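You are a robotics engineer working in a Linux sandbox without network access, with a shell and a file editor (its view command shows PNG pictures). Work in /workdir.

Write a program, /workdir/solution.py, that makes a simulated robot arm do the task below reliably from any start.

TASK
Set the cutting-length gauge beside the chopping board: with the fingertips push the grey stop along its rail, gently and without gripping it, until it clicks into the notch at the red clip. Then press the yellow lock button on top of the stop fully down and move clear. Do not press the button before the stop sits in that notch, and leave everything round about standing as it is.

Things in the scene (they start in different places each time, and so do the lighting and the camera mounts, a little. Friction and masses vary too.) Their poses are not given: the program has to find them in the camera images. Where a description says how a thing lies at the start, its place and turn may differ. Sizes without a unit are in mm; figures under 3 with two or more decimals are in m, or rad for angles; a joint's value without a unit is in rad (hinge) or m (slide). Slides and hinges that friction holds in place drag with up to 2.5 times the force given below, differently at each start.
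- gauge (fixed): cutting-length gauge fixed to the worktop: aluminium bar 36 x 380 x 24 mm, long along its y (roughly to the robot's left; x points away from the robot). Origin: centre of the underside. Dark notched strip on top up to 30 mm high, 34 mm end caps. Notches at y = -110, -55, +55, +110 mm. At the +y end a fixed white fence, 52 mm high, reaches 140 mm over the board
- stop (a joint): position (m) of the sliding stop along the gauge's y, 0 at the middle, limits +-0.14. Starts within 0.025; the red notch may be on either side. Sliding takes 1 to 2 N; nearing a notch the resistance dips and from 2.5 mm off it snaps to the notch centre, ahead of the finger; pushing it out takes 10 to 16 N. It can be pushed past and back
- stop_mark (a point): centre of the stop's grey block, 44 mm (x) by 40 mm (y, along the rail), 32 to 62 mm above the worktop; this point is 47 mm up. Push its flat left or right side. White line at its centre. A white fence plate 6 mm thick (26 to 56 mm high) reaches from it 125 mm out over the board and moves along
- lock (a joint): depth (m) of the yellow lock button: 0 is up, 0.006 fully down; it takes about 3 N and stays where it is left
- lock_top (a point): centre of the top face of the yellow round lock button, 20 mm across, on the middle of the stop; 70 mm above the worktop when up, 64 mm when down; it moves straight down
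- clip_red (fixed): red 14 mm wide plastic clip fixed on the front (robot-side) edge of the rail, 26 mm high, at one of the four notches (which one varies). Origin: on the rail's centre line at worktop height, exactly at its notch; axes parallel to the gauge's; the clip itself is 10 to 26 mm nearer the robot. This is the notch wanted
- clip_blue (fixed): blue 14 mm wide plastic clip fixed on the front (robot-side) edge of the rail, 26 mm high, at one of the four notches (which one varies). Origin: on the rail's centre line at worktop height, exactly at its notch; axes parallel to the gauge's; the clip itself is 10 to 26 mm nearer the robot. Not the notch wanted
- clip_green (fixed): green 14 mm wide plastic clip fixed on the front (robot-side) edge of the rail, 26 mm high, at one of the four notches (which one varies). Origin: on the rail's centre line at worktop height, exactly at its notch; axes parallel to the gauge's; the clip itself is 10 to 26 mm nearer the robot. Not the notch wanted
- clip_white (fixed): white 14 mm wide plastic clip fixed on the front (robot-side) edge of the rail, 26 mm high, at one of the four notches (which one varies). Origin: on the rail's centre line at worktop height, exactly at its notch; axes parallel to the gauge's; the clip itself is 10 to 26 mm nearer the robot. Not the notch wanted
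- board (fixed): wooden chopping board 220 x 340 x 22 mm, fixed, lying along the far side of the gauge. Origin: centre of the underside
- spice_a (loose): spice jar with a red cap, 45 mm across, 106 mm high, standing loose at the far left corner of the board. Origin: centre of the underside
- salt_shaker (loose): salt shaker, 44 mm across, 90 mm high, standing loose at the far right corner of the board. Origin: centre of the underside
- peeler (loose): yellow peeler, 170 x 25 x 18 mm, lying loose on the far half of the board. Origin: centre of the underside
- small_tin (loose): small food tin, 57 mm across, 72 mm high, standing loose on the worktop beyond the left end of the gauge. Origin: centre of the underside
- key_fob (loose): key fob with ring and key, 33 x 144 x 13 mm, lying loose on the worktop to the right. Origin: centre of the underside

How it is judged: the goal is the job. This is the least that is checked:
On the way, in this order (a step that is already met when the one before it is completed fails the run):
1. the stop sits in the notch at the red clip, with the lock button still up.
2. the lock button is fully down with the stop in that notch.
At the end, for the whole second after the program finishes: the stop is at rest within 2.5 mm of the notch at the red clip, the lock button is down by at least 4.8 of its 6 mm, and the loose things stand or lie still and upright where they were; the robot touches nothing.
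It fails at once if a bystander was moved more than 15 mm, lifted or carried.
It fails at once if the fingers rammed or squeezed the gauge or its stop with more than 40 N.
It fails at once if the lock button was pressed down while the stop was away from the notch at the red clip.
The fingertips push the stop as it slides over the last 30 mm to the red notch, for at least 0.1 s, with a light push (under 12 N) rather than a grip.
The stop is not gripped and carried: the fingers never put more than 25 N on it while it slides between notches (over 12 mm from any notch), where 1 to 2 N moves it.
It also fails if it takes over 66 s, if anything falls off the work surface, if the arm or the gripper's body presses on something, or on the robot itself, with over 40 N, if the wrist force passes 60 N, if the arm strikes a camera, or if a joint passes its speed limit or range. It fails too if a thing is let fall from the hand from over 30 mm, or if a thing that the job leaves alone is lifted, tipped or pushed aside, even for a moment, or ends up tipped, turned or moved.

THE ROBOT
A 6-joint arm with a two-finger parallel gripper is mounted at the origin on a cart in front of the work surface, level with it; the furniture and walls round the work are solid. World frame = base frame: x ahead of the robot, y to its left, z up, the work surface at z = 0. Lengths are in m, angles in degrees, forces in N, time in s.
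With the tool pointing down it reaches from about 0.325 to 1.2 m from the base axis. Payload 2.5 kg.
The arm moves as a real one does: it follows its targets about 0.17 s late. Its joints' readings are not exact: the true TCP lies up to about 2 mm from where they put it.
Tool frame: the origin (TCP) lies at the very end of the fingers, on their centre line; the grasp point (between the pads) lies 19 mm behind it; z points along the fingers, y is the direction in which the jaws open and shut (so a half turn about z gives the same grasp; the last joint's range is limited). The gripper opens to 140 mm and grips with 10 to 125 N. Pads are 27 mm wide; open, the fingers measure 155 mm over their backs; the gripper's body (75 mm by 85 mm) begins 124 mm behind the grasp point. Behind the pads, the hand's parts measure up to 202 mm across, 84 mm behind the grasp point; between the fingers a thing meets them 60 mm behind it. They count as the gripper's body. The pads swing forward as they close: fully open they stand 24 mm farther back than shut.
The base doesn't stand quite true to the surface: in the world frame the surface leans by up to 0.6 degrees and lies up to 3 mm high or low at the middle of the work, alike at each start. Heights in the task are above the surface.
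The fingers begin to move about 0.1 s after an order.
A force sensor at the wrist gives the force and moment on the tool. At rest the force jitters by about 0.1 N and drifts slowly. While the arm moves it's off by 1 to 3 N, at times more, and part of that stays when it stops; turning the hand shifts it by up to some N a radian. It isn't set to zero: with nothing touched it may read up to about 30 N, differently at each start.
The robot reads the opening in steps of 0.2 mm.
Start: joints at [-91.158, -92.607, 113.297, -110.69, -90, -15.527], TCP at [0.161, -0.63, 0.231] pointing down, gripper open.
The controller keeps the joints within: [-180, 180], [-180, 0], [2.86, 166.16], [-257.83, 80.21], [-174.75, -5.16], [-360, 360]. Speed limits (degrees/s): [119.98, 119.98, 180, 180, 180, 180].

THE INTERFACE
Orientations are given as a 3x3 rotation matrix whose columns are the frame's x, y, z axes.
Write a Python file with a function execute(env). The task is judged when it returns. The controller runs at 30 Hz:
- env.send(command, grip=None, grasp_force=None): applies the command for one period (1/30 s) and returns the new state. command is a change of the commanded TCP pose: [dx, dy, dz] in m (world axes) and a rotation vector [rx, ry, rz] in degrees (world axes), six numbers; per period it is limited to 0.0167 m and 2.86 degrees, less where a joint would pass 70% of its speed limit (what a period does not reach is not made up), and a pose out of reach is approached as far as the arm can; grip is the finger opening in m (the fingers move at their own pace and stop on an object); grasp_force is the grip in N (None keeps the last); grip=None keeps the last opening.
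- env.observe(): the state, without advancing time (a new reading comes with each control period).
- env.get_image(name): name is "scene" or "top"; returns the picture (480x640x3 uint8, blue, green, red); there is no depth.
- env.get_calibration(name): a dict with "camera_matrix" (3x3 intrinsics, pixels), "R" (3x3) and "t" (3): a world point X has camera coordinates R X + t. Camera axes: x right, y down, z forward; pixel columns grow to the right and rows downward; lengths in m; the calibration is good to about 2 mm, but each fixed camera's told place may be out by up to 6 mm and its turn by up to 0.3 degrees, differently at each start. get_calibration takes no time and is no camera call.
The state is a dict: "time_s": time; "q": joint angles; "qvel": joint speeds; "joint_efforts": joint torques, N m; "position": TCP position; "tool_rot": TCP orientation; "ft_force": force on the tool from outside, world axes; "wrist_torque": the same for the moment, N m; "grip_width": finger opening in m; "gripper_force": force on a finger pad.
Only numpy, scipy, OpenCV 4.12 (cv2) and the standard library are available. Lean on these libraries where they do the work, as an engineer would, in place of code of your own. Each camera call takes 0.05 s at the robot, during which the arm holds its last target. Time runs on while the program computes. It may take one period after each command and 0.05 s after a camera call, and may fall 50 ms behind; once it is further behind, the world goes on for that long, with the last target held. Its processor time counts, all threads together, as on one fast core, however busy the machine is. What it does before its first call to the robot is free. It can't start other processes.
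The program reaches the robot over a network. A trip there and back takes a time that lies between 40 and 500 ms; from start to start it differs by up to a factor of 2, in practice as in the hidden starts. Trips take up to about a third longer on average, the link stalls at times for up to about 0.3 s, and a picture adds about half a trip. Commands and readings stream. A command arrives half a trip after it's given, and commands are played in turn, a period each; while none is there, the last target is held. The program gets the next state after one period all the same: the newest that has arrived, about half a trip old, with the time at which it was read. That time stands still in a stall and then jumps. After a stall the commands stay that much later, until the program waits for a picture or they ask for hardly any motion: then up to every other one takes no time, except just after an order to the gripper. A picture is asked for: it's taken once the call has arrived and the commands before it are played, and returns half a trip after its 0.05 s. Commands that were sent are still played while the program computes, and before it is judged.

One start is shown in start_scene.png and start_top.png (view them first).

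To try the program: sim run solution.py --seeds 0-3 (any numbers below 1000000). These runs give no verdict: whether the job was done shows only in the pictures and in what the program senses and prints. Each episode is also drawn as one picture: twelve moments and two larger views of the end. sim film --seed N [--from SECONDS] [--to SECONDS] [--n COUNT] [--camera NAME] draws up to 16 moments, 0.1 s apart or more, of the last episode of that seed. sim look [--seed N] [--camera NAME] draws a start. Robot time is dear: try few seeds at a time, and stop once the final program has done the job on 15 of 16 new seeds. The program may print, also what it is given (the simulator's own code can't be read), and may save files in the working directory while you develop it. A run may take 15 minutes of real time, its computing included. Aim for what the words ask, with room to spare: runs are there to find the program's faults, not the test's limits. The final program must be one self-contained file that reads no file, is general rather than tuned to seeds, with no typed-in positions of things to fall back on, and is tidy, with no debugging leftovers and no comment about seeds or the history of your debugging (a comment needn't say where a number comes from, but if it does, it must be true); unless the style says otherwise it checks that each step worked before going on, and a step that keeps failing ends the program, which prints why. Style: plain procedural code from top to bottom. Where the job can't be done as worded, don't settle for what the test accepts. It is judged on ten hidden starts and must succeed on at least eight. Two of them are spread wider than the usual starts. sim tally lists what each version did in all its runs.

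View /workdir/start_scene.png

View /workdir/start_top.png

```bash
cd /workdir; ls -la; sim --help; sim run --help; sim look --help; sim film --help
```

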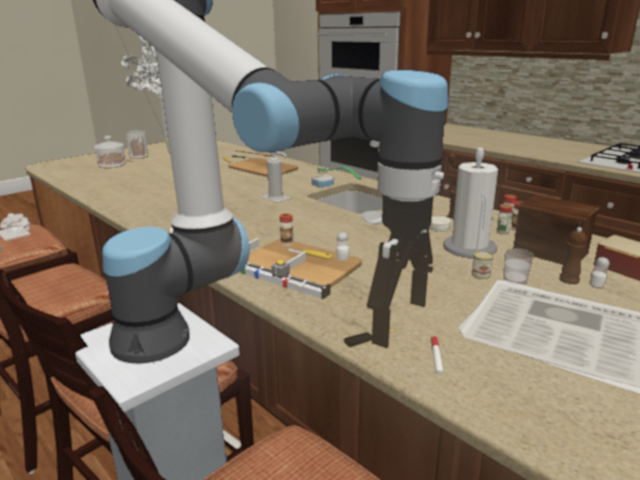

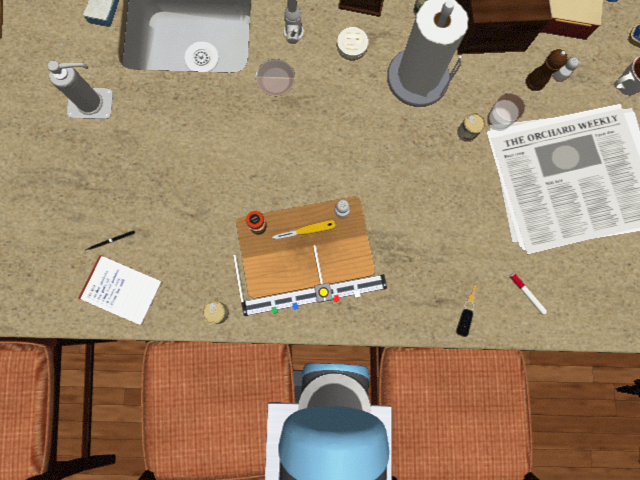

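```text
total 908
drwxr-xr-x  3 agent agent   4096 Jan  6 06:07 .
drwxr-xr-x 23 root  root    4096 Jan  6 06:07 ..
drwxr-xr-x  2 agent agent   4096 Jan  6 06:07 pics
-rw-r--r--  1 agent agent 383304 Jan  1  1970 start_scene.png
-rw-r--r--  1 agent agent 532225 Jan  1  1970 start_top.png
usage: sim [-h] {run,look,film,tally} ...

positional arguments:
  {run,look,film,tally}

options:
  -h, --help            show this help message and exit
usage: sim run [-h] [--seeds SEEDS] [--film] program

positional arguments:
  program

options:
  -h, --help     show this help message and exit
  --seeds SEEDS
  --film
usage: sim look [-h] [--seed SEED] [--camera CAMERA]

options:
  -h, --help       show this help message and exit
  --seed SEED
  --camera CAMERA
usage: sim film [-h] [--seed SEED] [--from START] [--to STOP] [--n N]
                [--camera CAMERA]

options:
  -h, --help       show this help message and exit
  --seed SEED
  --from START
  --to STOP
  --n N
  --camera CAMERA
```

```bash
cd /workdir; mkdir -p data; cat > grab.py <<'E'
import numpy as np, cv2, pickle, time, os
def execute(env):
    s=env.observe(); print(s)
    d={'s':s}
    for n in ('top','scene'):
        d[n]=[env.get_image(n) for _ in range(3)]
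        d['c'+n]=env.get_calibration(n); print(d['c'+n], env.observe()['time_s'])
    k=len(os.listdir('data'))
    pickle.dump(d,open('data/g%d.pkl'%k,'wb'))
E
sim run grab.py --seeds 0; sim look --seed 1; ls pics data; python3 -c "import cv2,scipy,sys;print(cv2.__version__,scipy.__version__,sys.version)"; nproc
```

```text
seed 0: ran (2.06 s)
  peaks (forces smoothed over 0.04 s; joint_speed as a share of its limit): {'wrist_N': 0.05, 'joint_speed': 0.0}
  printed:
    {'time_s': 0.0, 'q': array([ -91.15877416,  -92.60781968,  113.29895426, -110.68926627,
            -90.0002518 ,  -15.53024619]), 'qvel': array([ 0.04499695, -0.02368308, -0.12788065, -0.02334595, -0.12571508,
           -0.01798771]), 'joint_efforts': array([ 2.91245058e-01, -3.99130396e+01, -4.47473481e+01, -4.28813340e+00,
            7.21412074e-03,  8.27214384e-03]), 'position': array([ 0.16129781, -0.62965763,  0.23119376]), 'tool_rot': array([[ 2.48207592e-01, -9.68706865e-01, -3.73447910e-06],
           [-9.68706865e-01, -2.48207592e-01,  3.26902884e-05],
           [-3.25942328e-05, -4.49636222e-06, -9.99999999e-01]]), 'ft_force': array([  3.8981582 ,   7.57618475, -12.69546265]), 'wrist_torque': array([ 0.26249232, -0.01309476,  0.07361201]), 'gripper_force': 0.0, 'grip_width': 0.13991900000000002}
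    {'camera_matrix': array([[520.60367821,   0.        , 321.76537483],
           [  0.        , 520.60367821, 239.46112788],
           [  0.        ,   0.        ,   1.        ]]), 'R': array([[ 2.60716106e-03, -9.99996559e-01, -2.92505547e-04],
           [-9.86197535e-01, -2.52275909e-03, -1.65553793e-01],
           [ 1.65552486e-01,  7.20093653e-04, -9.86200718e-01]]), 't': array([0.0557014 , 0.59245195, 1.29020468])} 0.35
    {'camera_matrix': array([[517.62573744,   0.        , 317.79623396],
           [  0.        , 517.62573744, 239.31178328],
           [  0.        ,   0.        ,   1.        ]]), 'R': array([[ 0.7310768 , -0.68121045, -0.03845833],
           [-0.28689519, -0.25577749, -0.92318418],
           [ 0.61904593,  0.68595204, -0.38242898]]), 't': array([-0.39148206,  0.23736522,  1.27345344])} 0.7167
1 run
picture: /workdir/pics/look_1.png
data:
g0.pkl

pics:
look_1.png
4.12.0 1.16.1 3.13.15 (main, Aug  5 2026, 12:25:43) [GCC 15.3.0]
4
```

```bash
cd /workdir; sim run grab.py --seeds 1-11 | grep -E "seed|^    \{'camera|'t'"|head -20; cat > v.py <<'E'
import pickle,cv2,numpy as np,glob
T=[];S=[]
for k in range(12):
    d=pickle.load(open(f'data/g{k}.pkl','rb'))
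    im=np.mean(d['top'],0).astype(np.uint8)
    T.append(cv2.resize(im[170:370,170:470],None,fx=2,fy=2,interpolation=cv2.INTER_CUBIC))
    im=np.mean(d['scene'],0).astype(np.uint8)
    S.append(cv2.resize(im[180:380,150:450],None,fx=2,fy=2,interpolation=cv2.INTER_CUBIC))
    print(np.std(np.array(d['top'],float),0).mean(), -d['ctop']['R'].T@d['ctop']['t'], -d['cscene']['R'].T@d['cscene']['t'])
for n,L in(('t',T),('s',S)):
    cv2.imwrite(f'pics/all_{n}.png',np.vstack([np.hstack(L[i:i+3]) for i in range(0,12,3)]))
E
python3 v.py
```

View /workdir/pics/all_t.png

View /workdir/pics/all_s.png

```text
seed 1: ran (2.28 s)
    {'camera_matrix': array([[520.60367821,   0.        , 321.76537483],
           [ 0.14128624, -0.00411121, -0.98996025]]), 't': array([0.05069373, 0.55870262, 1.30015016])} 0.4583
    {'camera_matrix': array([[517.62573744,   0.        , 317.79623396],
           [ 0.62238589,  0.68305412, -0.38219482]]), 't': array([-0.40290491,  0.23868217,  1.24996414])} 0.95
seed 2: ran (2.23 s)
    {'camera_matrix': array([[520.60367821,   0.        , 321.76537483],
           [ 0.16109679,  0.00525759, -0.98692461]]), 't': array([0.06242923, 0.57523146, 1.31904236])} 0.4917
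    {'camera_matrix': array([[517.62573744,   0.        , 317.79623396],
           [ 0.62042649,  0.68237752, -0.38656421]]), 't': array([-0.40077082,  0.22442334,  1.27945545])} 0.9083
seed 3: ran (2.01 s)
    {'camera_matrix': array([[520.60367821,   0.        , 321.76537483],
           [ 0.14841027,  0.00523018, -0.98891205]]), 't': array([0.0521281 , 0.57349203, 1.31892744])} 0.3333
    {'camera_matrix': array([[517.62573744,   0.        , 317.79623396],
           [ 0.61364572,  0.69031186, -0.3832864 ]]), 't': array([-0.39321795,  0.22782586,  1.27043107])} 0.6917
seed 4: ran (2.12 s)
    {'camera_matrix': array([[520.60367821,   0.        , 321.76537483],
           [ 1.68491690e-01, -5.44708805e-03, -9.85688023e-01]]), 't': array([0.05661902, 0.59488556, 1.28054324])} 0.3833
    {'camera_matrix': array([[517.62573744,   0.        , 317.79623396],
           [ 0.61890869,  0.67406524, -0.40322213]]), 't': array([-0.40220123,  0.22686196,  1.26242184])} 0.7833
1.4636554664861186 [0.37053284 0.05626676 1.37049974] [-0.43402378 -1.07949697  0.69108157]
1.4942819791937771 [0.37026946 0.04558761 1.36599092] [-0.41782958 -1.06111881  0.69365496]
1.468657765684969 [0.35679616 0.0379894  1.39496046] [-0.43861287 -1.07981888  0.69971371]
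1.5013911225090568 [0.37212312 0.04479437 1.36249894] [-0.42296007 -1.05671978  0.71511481]
1.4716017841543387 [0.37200109 0.0375764  1.38974214] [-0.42902256 -1.06815353  0.70392311]
1.4995567709874604 [0.37095352 0.05582686 1.36160876] [-0.4472347  -1.07287648  0.68951531]
1.5055866958751356 [0.34578897 0.04427975 1.39413027] [-0.42899082 -1.05147135  0.69359542]
1.5109049839259823 [0.35365322 0.0263589  1.39122986] [-0.41620238 -1.05104264  0.71704297]
1.4851848895074091 [0.34595533 0.0510286  1.38526279] [-0.4490329  -1.0624656   0.71227288]
1.5000657845939047 [0.34260134 0.0393597  1.39237755] [-0.43686468 -1.04764546  0.69118786]
1.4492358266630663 [0.35975832 0.04017826 1.39643632] [-0.44719731 -1.05833933  0.69013031]
1.5108416137135474 [0.34777926 0.04250604 1.36411202] [-0.4465354  -1.05581201  0.71217161]
```

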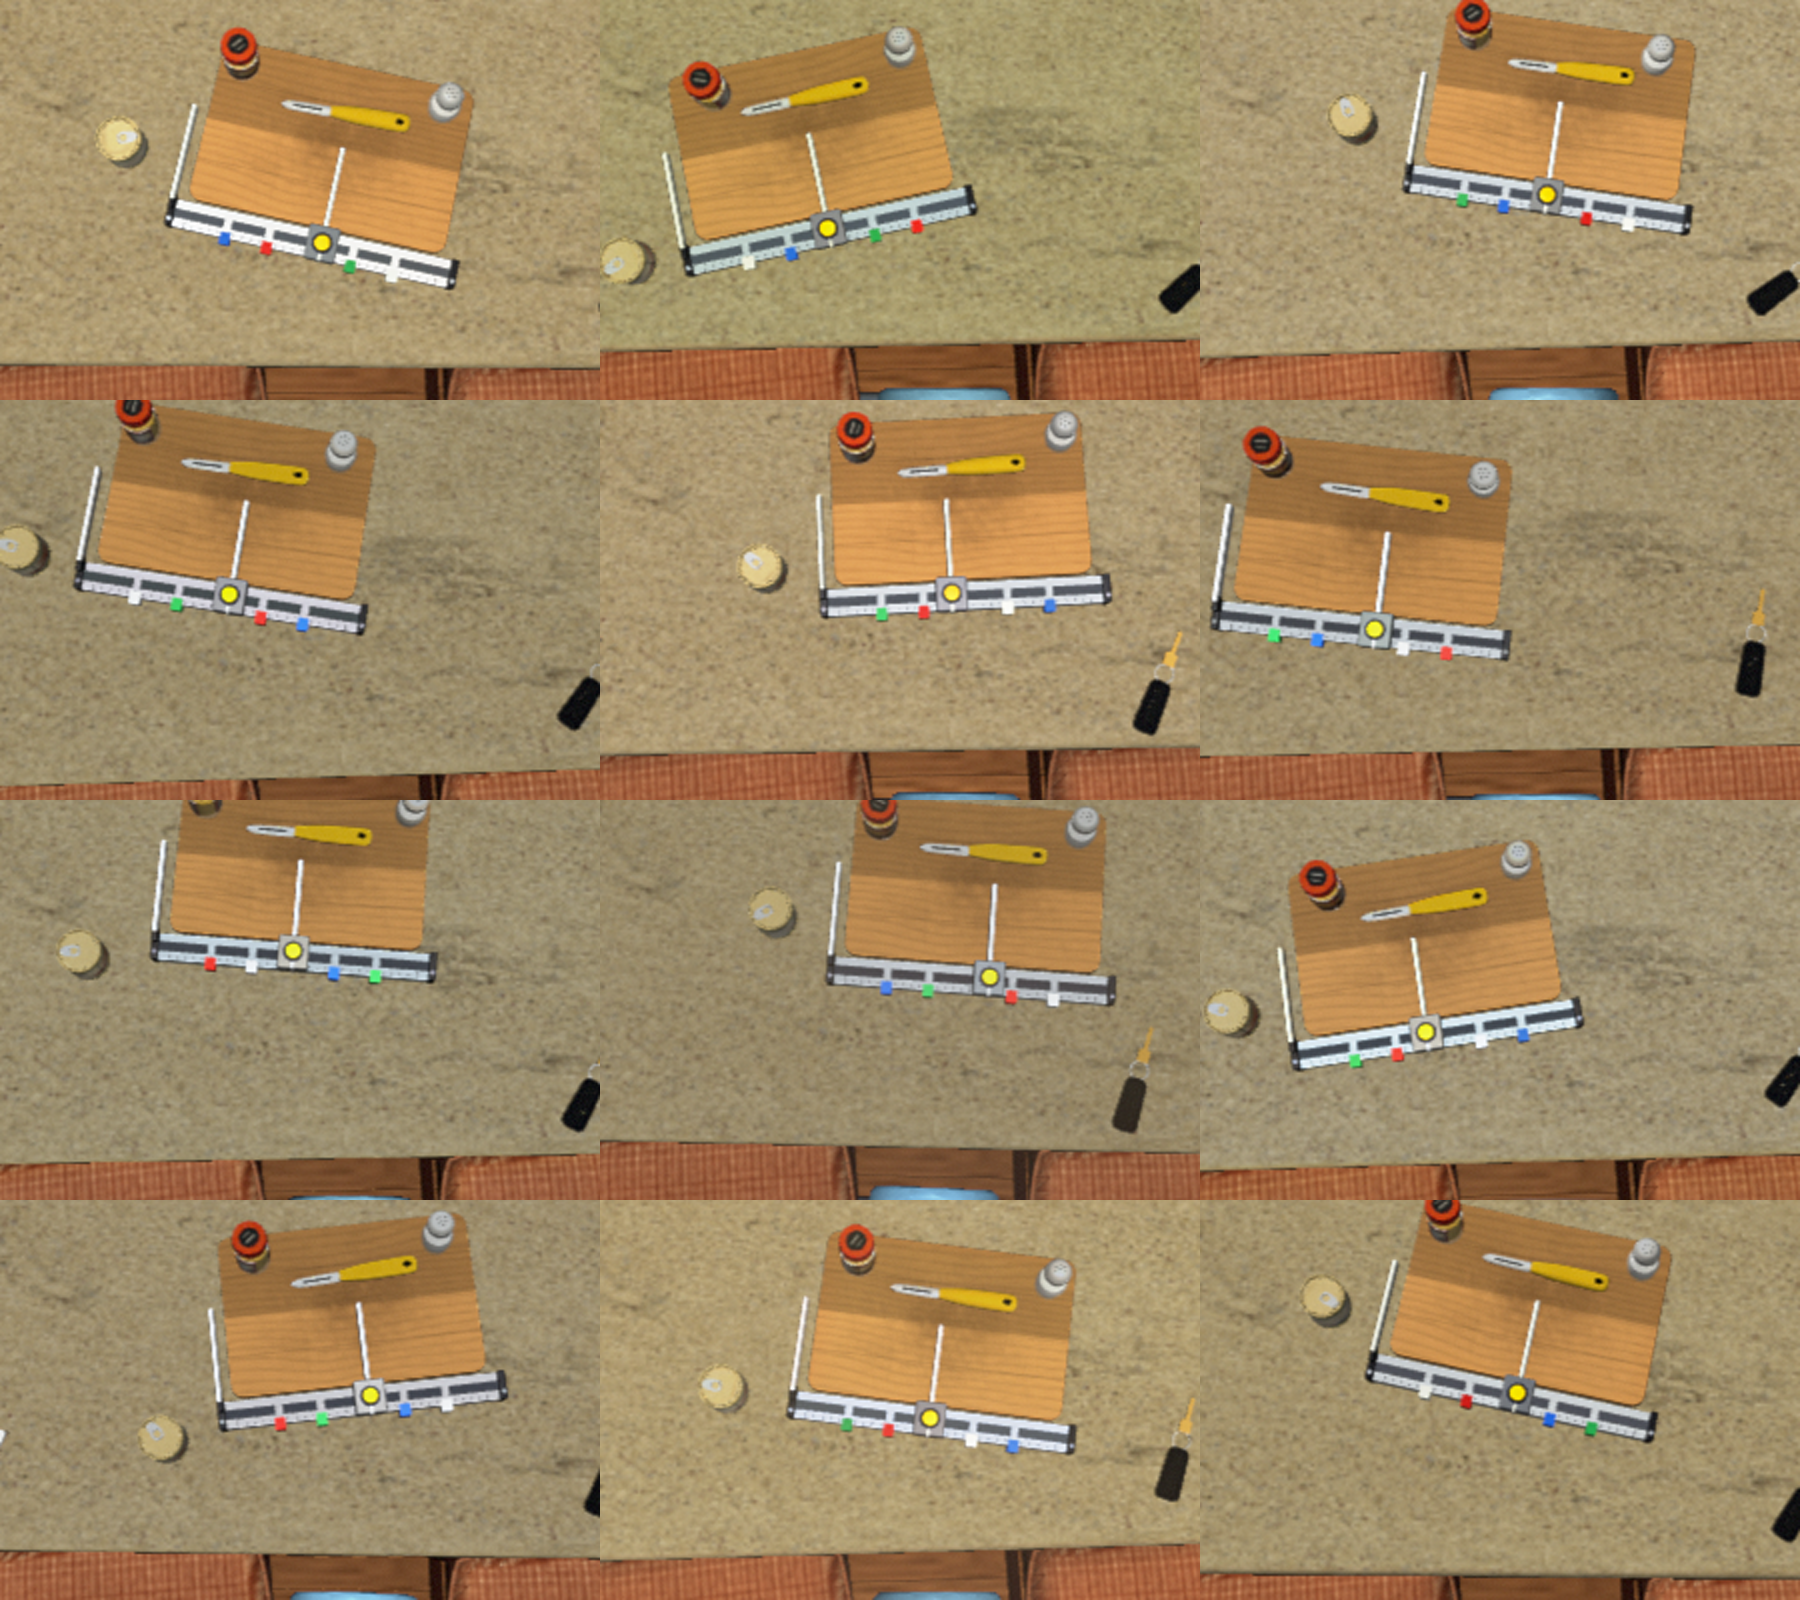

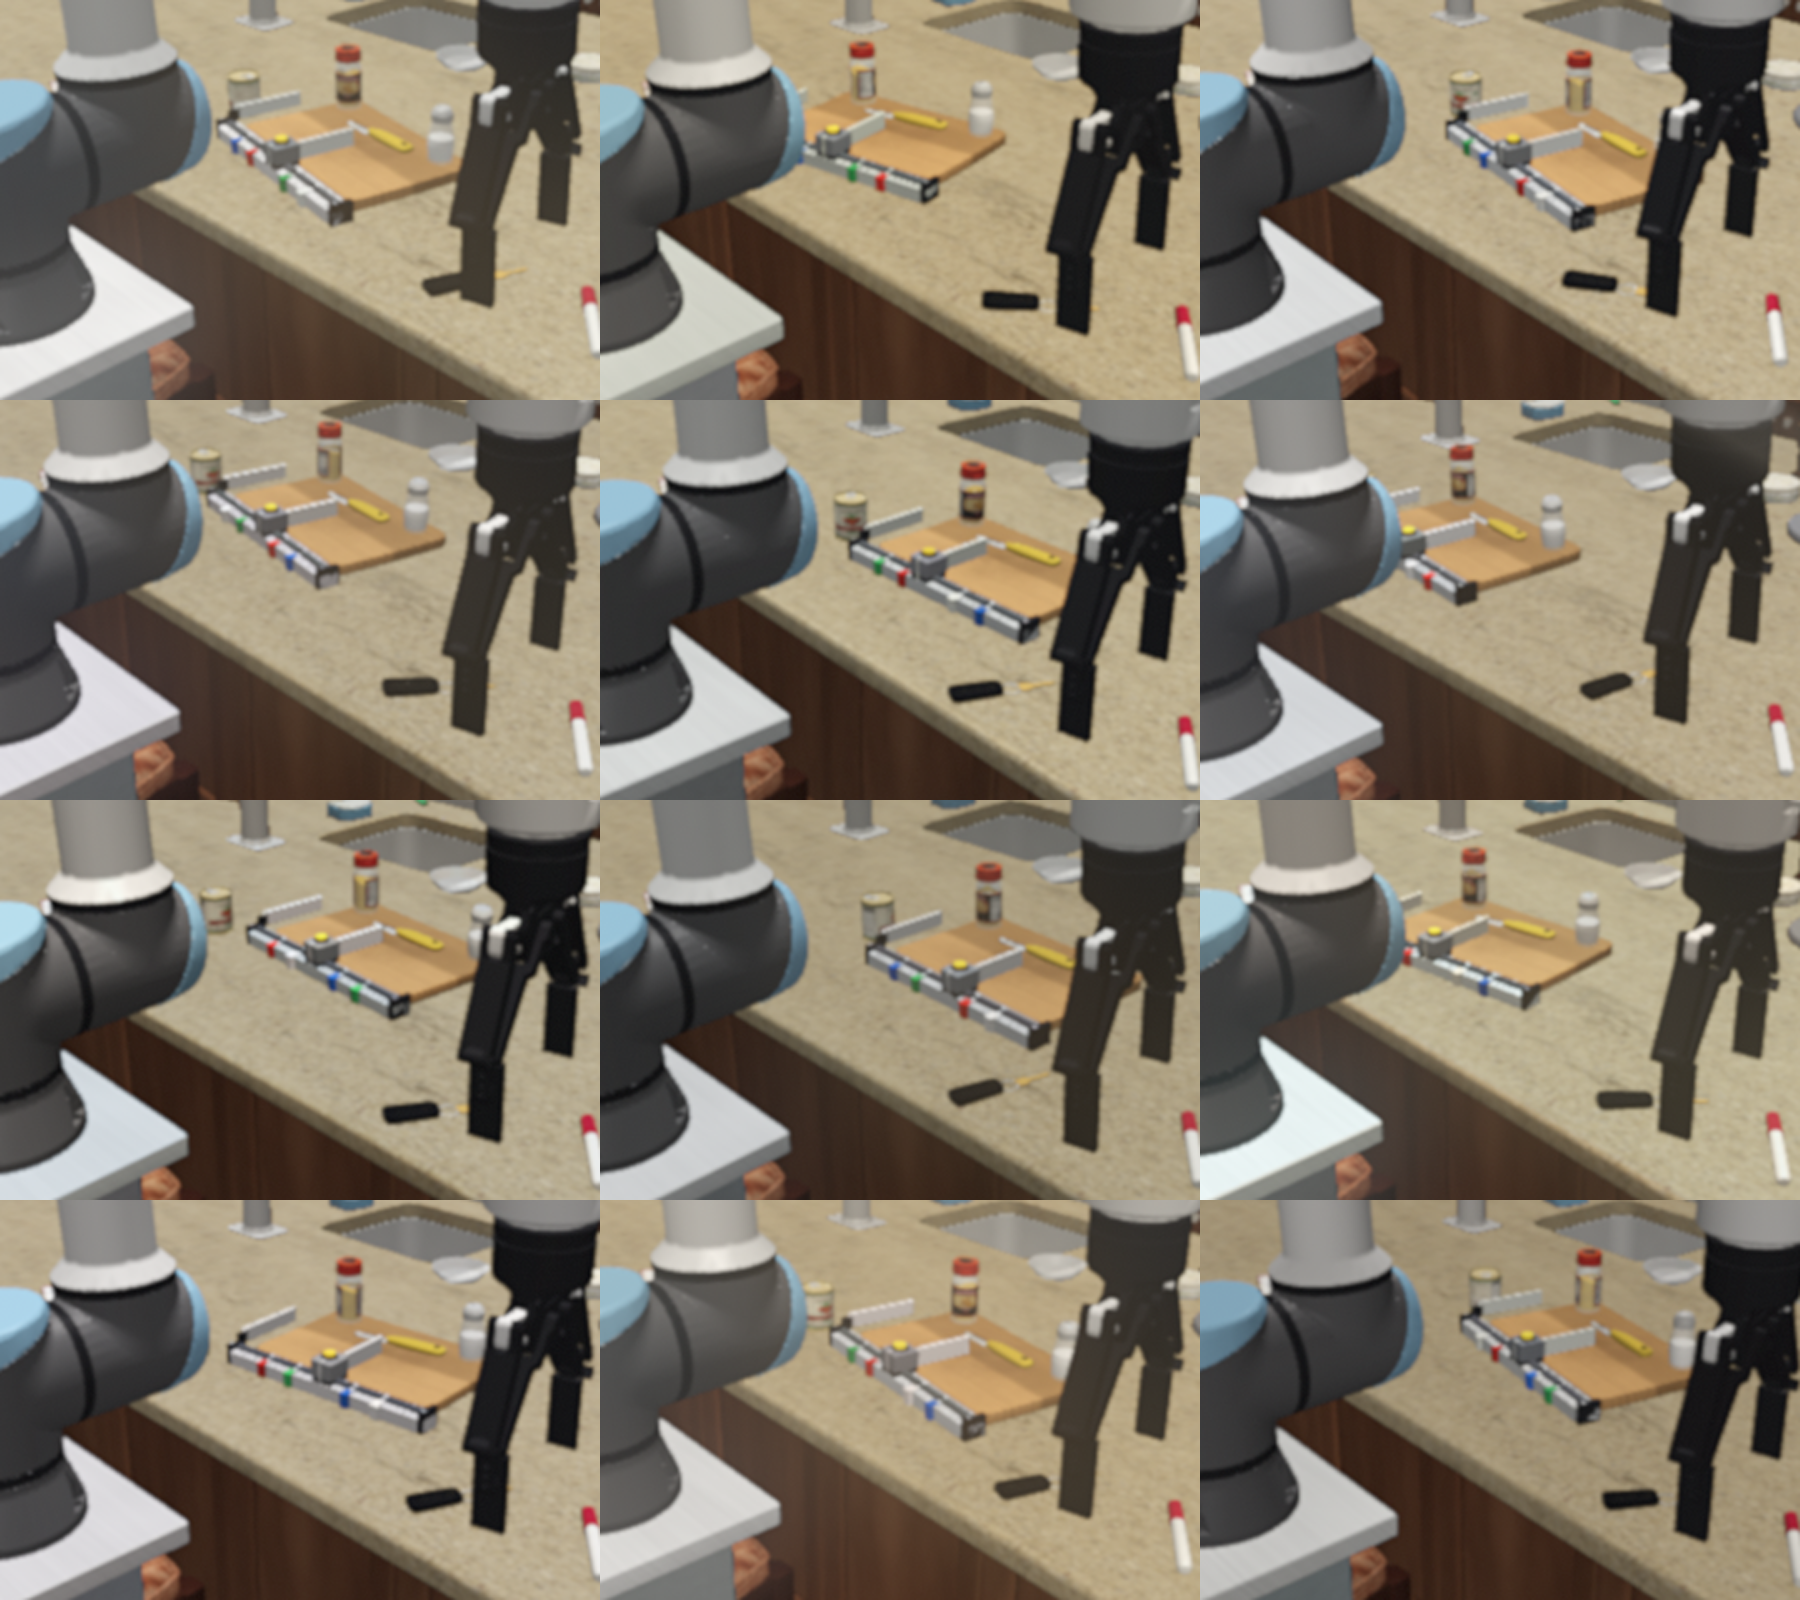

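```bash
cd /workdir; cat > v2.py <<'E'
import pickle,cv2,numpy as np
T=[]
for k,(x,y) in {0:(245,260),1:(205,252),7:(275,240),5:(170,255)}.items():
    d=pickle.load(open(f'data/g{k}.pkl','rb'))
    im=d['top'][0]
    T.append(cv2.resize(im[y:y+60,x:x+165],None,fx=8,fy=8,interpolation=cv2.INTER_NEAREST))
cv2.imwrite('pics/z.png',np.vstack(T))
E
python3 v2.py
```

View /workdir/pics/z.png

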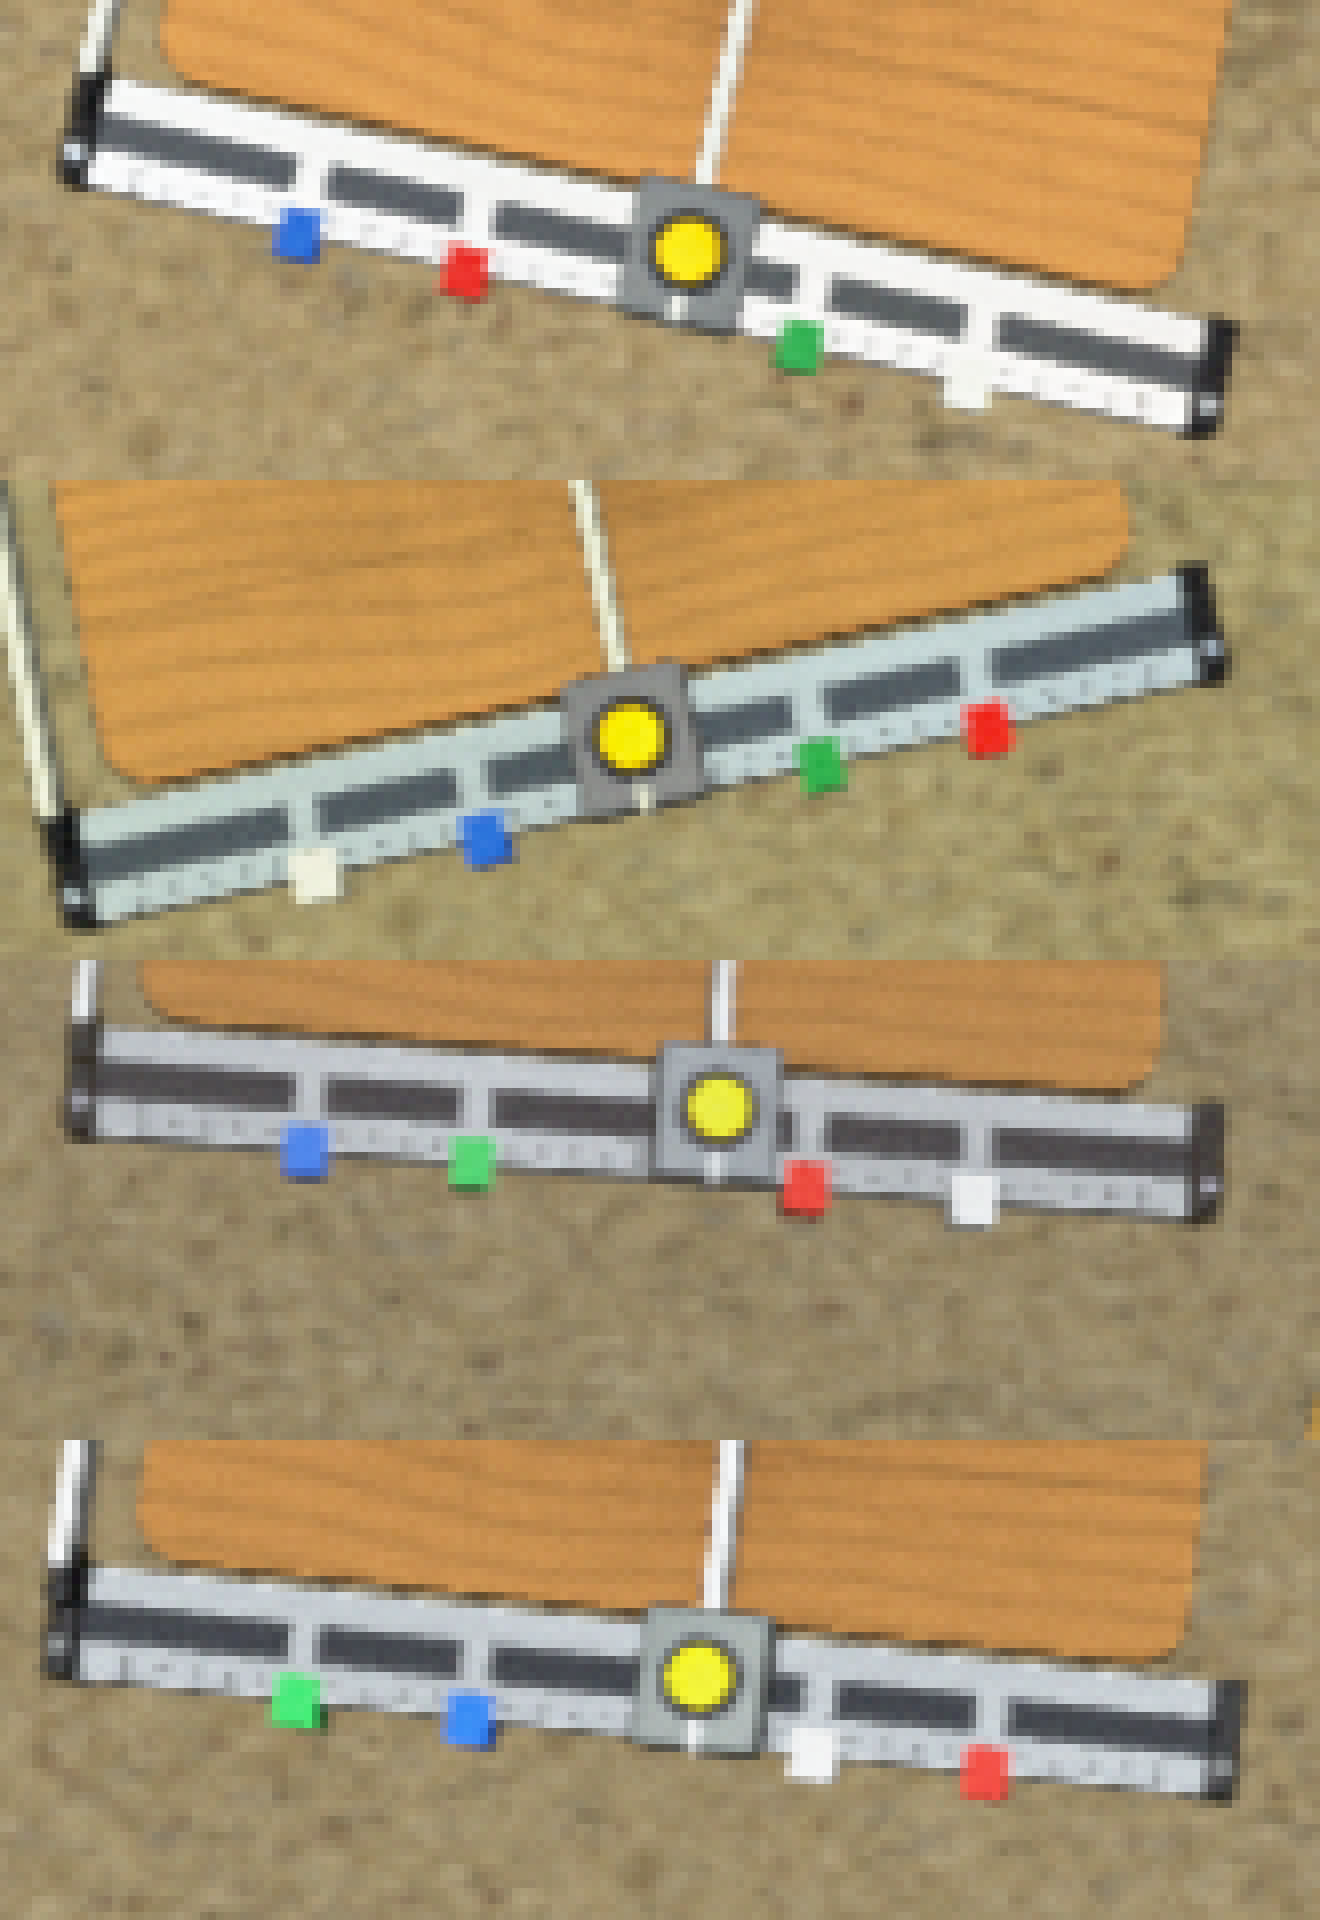

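```bash
cd /workdir; cat > vis.py <<'E'
import itertools

import cv2
import numpy as np
from scipy.spatial.transform import Rotation

# Gauge geometry, m. The gauge frame has x across the rail and y along it.
NOTCHES = (-0.110, -0.055, 0.055, 0.110)
CLIP_X, CLIP_Z = -0.018, 0.026
STRIP_Z = 0.030
BUTTON_Z, BUTTON_TRAVEL = 0.070, 0.006
STOP_HALF = 0.020
STOP_START_RANGE = 0.025

# OpenCV hue (centre, half width) of the coloured parts.
HUES = {"red": (0, 9), "green": (66, 20), "blue": (109, 14), "yellow": (29, 7)}
PLAN_STEP = 0.0005  # m per pixel of a plan view


def plane_to_image(cal, frame, z):
    """Homography from (x, y) of a frame (a 3x3 planar pose), at height z, to pixels."""
    K, R, t = (np.asarray(cal[key]) for key in ("camera_matrix", "R", "t"))
    return K @ np.column_stack([R[:, 0], R[:, 1], R[:, 2] * z + t]) @ frame


def plan_view(image, cal, frame, z, half_x, half_y):
    """The picture seen from straight above, centred on the frame, and each pixel's x and y."""
    cols, rows = (2 * round(half / PLAN_STEP) + 1 for half in (half_x, half_y))
    to_frame = np.array([[PLAN_STEP, 0, -half_x], [0, PLAN_STEP, -half_y], [0, 0, 1]])
    view = cv2.warpPerspective(image.astype(np.float32), plane_to_image(cal, frame, z) @ to_frame,
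                               (cols, rows), flags=cv2.INTER_LINEAR | cv2.WARP_INVERSE_MAP)
    x, y = np.meshgrid(np.linspace(-half_x, half_x, cols), np.linspace(-half_y, half_y, rows))
    return view, x, y


def planar_pose(x, y, yaw=0.0):
    c, s = np.cos(yaw), np.sin(yaw)
    return np.array([[c, -s, x], [s, c, y], [0, 0, 1]])


def colour_spots(image, cal, frame, colour, z):
    """Frame (x, y) of the small compact patches of a colour, taken to lie at height z."""
    hue, sat, val = cv2.split(cv2.cvtColor(image, cv2.COLOR_BGR2HSV).astype(np.int16))
    centre, width = HUES[colour]
    min_sat = {"yellow": 135, "red": 110}.get(colour, 80)
    mask = (abs((hue - centre + 90) % 180 - 90) <= width) & (sat > min_sat) & (val > 90)
    _, _, stats, centres = cv2.connectedComponentsWithStats(mask.astype(np.uint8))
    to_frame = np.linalg.inv(plane_to_image(cal, frame, z))
    spots = []
    for (_, _, w, h, area), (u, v) in zip(stats[1:], centres[1:]):
        if area >= 12 and max(w, h) <= 13 and area >= 0.5 * w * h:
            p = to_frame @ (u, v, 1)
            spots.append(p[:2] / p[2])
    return spots


def match_clips(image, cal):
    """Gauge frame and red notch from the pattern of the red, green and blue clips, or None."""
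    spots = [colour_spots(image, cal, np.eye(3), c, CLIP_Z) for c in ("red", "green", "blue")]
    buttons = colour_spots(image, cal, np.eye(3), "yellow", BUTTON_Z)
    best, best_error = None, 0.004
    for trio in itertools.product(*spots):
        seen = np.array([complex(*p) for p in trio])
        if abs(seen - seen[0]).max() > 0.24:
            continue
        for notches in itertools.permutations(NOTCHES, 3):
            model = CLIP_X + 1j * np.array(notches)
            turn = np.vdot(model - model.mean(), seen - seen.mean())
            turn /= abs(turn)
            origin = seen.mean() - turn * model.mean()
            error = abs(origin + turn * model - seen).max()
            on_rail = [(complex(*b) - origin) / turn for b in buttons]
            if error < best_error and any(abs(b.real) < 0.008 and abs(b.imag) < 0.145 for b in on_rail):
                best, best_error = (planar_pose(origin.real, origin.imag, np.angle(turn)), notches[0]), error
    return best


def find_stop(image, cal, frame):
    """Place of the stop along the rail, from the centre of its yellow button, or None."""
    spots = [p for p in colour_spots(image, cal, frame, "yellow", BUTTON_Z)
             if abs(p[0]) < 0.008 and abs(p[1]) < 0.145]
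    if len(spots) != 1:
        return None
    view, x, y = plan_view(image, cal, frame @ planar_pose(*spots[0]), BUTTON_Z, 0.016, 0.016)
    yellow = view[..., 1:].mean(axis=2) - view[..., 0]
    weight = np.clip(yellow / np.median(yellow[np.hypot(x, y) < 0.005]) - 0.25, 0, 0.5) * 2
    diameter = 2 * PLAN_STEP * np.sqrt(weight.sum() / np.pi)
    if DBG: print('dia',round(diameter*1e3,2),'x',round(1e3*(spots[0][0]+np.average(x, weights=weight)),2),end=' ')
    if not 0.0185 < diameter < 0.0225:
        return None
    return spots[0][1] + np.average(y, weights=weight)


def refine_frame(image, cal, frame, stop):
    """Align a drawing of the dark notched strip with the picture."""
    view, x, y = plan_view(image, cal, frame, STRIP_Z, 0.012, 0.165)
    gaps = np.min([abs(y - notch) for notch in NOTCHES], axis=0) < 0.00525
    drawing = cv2.GaussianBlur(((abs(x) > 0.00625) | gaps).astype(np.float32), (0, 0), 3)
    usable = ((abs(y - stop) > STOP_HALF + 0.012) & (abs(x) < 0.0095)).astype(np.uint8)
    score, warp = cv2.findTransformECC(
        drawing, view.mean(axis=2), np.eye(2, 3, dtype=np.float32), cv2.MOTION_EUCLIDEAN,
        (cv2.TERM_CRITERIA_COUNT | cv2.TERM_CRITERIA_EPS, 30, 1e-6), usable, 1)
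    middle = np.array([x.shape[1] - 1, x.shape[0] - 1]) / 2
    shift = (warp @ (*middle, 1) - middle) * PLAN_STEP
    if DBG: print('ecc',round(score,3),(shift*1e3).round(2),round(np.degrees(np.arctan2(warp[1, 0], warp[0, 0])),2),end=' ')
    return frame @ planar_pose(*shift, np.arctan2(warp[1, 0], warp[0, 0]))
DBG=False
E
cat > tv.py <<'E'
import pickle,vis,time,numpy as np
from vis import *
vis.DBG=True
for k in range(12):
    d=pickle.load(open(f'data/g{k}.pkl','rb'));cal=d['ctop']
    for im in d['top'][:2]:
        t=time.process_time()
        print([len(colour_spots(im,cal,np.eye(3),c,.03)) for c in HUES],end=' ')
        F,n=match_clips(im,cal); s=find_stop(im,cal,F); F=refine_frame(im,cal,F,s); s=find_stop(im,cal,F)
        print(k,F[:2,2].round(4),round(np.degrees(np.arctan2(F[1,0],F[0,0])),2),n,round(s*1e3,2),round(time.process_time()-t,3))
E
python3 tv.py
```

```text
[4, 1, 1, 1] dia 19.87 x 1.48 ecc 0.986 [ 1.09 -0.01] -0.1 dia 19.87 x 0.42 0 [0.4615 0.0482] -12.41 0.055 -13.58 0.101
[3, 1, 1, 1] dia 19.89 x 1.48 ecc 0.987 [1.08 0.01] -0.04 dia 19.89 x 0.41 0 [0.4615 0.0482] -12.42 0.055 -13.59 0.085
[5, 1, 1, 1] dia 19.83 x 0.71 ecc 0.99 [0.19 0.35] 0.36 dia 19.83 x 0.52 1 [0.4457 0.1375] 11.25 -0.11 0.17 0.081
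[5, 1, 1, 1] dia 19.91 x 0.68 ecc 0.99 [0.16 0.41] 0.34 dia 19.91 x 0.52 1 [0.4457 0.1375] 11.25 -0.11 0.18 0.071
[2, 1, 2, 1] dia 19.51 x 1.4 ecc 0.992 [ 1.02 -0.04] -0.07 dia 19.51 x 0.38 2 [ 0.5    -0.0087] -10.38 -0.055 1.08 0.094
[3, 1, 1, 1] dia 19.52 x 1.49 ecc 0.992 [ 1.13 -0.03] 0.01 dia 19.52 x 0.36 2 [ 0.5    -0.0087] -10.37 -0.055 1.07 0.1
[7, 1, 2, 1] dia 19.57 x 1.78 ecc 0.99 [ 1.2  -0.48] -0.02 dia 19.57 x 0.59 3 [0.5291 0.1472] -10.85 -0.055 -13.85 0.089
[6, 1, 2, 1] dia 19.63 x 1.77 ecc 0.99 [ 1.17 -0.46] 0.01 dia 19.63 x 0.6 3 [0.5291 0.1472] -10.85 -0.055 -13.88 0.112
[14, 1, 1, 1] dia 19.86 x 1.83 ecc 0.99 [ 1.09 -0.12] -0.3 dia 19.86 x 0.64 4 [ 0.5012 -0.0338] 2.15 0.055 18.81 0.077
[22, 1, 1, 1] dia 19.9 x 1.75 ecc 0.99 [ 1.02 -0.11] -0.41 dia 19.89 x 0.6 4 [ 0.5012 -0.0338] 2.13 0.055 18.77 0.114
[7, 1, 2, 1] dia 20.19 x 1.04 ecc 0.989 [ 0.58 -0.03] 0.11 dia 20.19 x 0.42 5 [0.4554 0.2036] -6.7 -0.11 -20.27 0.081
[11, 1, 2, 1] dia 20.22 x 1.03 ecc 0.989 [ 0.58 -0.04] 0.11 dia 20.21 x 0.41 5 [0.4554 0.2036] -6.7 -0.11 -20.28 0.078
[17, 1, 2, 1] dia 20.19 x 1.56 ecc 0.99 [ 1.   -0.16] -0.27 dia 20.19 x 0.56 6 [0.5657 0.0565] -5.61 0.11 0.17 0.116
[12, 1, 2, 1] dia 20.18 x 1.55 ecc 0.99 [ 0.99 -0.08] -0.27 dia 20.18 x 0.56 6 [0.5657 0.0565] -5.61 0.11 0.16 0.079
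[14, 1, 1, 1] dia 19.97 x 1.39 ecc 0.99 [ 0.81 -0.25] 0.2 dia 19.97 x 0.51 7 [ 0.5197 -0.0518] -2.95 -0.055 -22.12 0.082
[18, 1, 1, 1] dia 19.98 x 1.38 ecc 0.99 [ 0.79 -0.16] 0.19 dia 19.98 x 0.52 7 [ 0.5197 -0.0518] -2.94 -0.055 -22.18 0.084
[3, 1, 1, 1] dia 20.33 x 1.6 ecc 0.991 [ 0.91 -0.18] -0.24 dia 20.34 x 0.63 8 [0.4675 0.1227] 7.22 0.055 12.49 0.099
[5, 1, 1, 1] dia 20.36 x 1.52 ecc 0.991 [ 0.85 -0.22] -0.18 dia 20.36 x 0.63 8 [0.4675 0.1227] 7.23 0.055 12.51 0.071
[23, 1, 1, 1] dia 19.73 x 1.16 ecc 0.992 [ 0.61 -0.34] -0.22 dia 19.73 x 0.58 9 [ 0.5068 -0.0162] 6.87 0.11 -9.25 0.08
[31, 1, 1, 1] dia 19.69 x 1.24 ecc 0.991 [ 0.67 -0.27] -0.17 dia 19.69 x 0.6 9 [ 0.5068 -0.0162] 6.86 0.11 -9.25 0.082
[21, 1, 1, 1] dia 20.27 x 1.4 ecc 0.989 [ 0.88 -0.22] -0.16 dia 20.27 x 0.52 10 [ 0.4699 -0.0085] -8.96 0.055 3.32 0.084
[16, 1, 1, 1] dia 20.27 x 1.39 ecc 0.989 [ 0.88 -0.23] -0.16 dia 20.27 x 0.51 10 [ 0.4699 -0.0085] -8.96 0.055 3.32 0.084
[12, 1, 1, 1] dia 19.51 x 1.41 ecc 0.991 [ 0.73 -0.19] -0.04 dia 19.52 x 0.69 11 [0.5217 0.0381] -11.82 0.055 -7.86 0.119
[11, 1, 1, 1] dia 19.5 x 1.42 ecc 0.992 [ 0.73 -0.04] -0.04 dia 19.5 x 0.7 11 [0.5217 0.0381] -11.82 0.055 -7.89 0.092
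```

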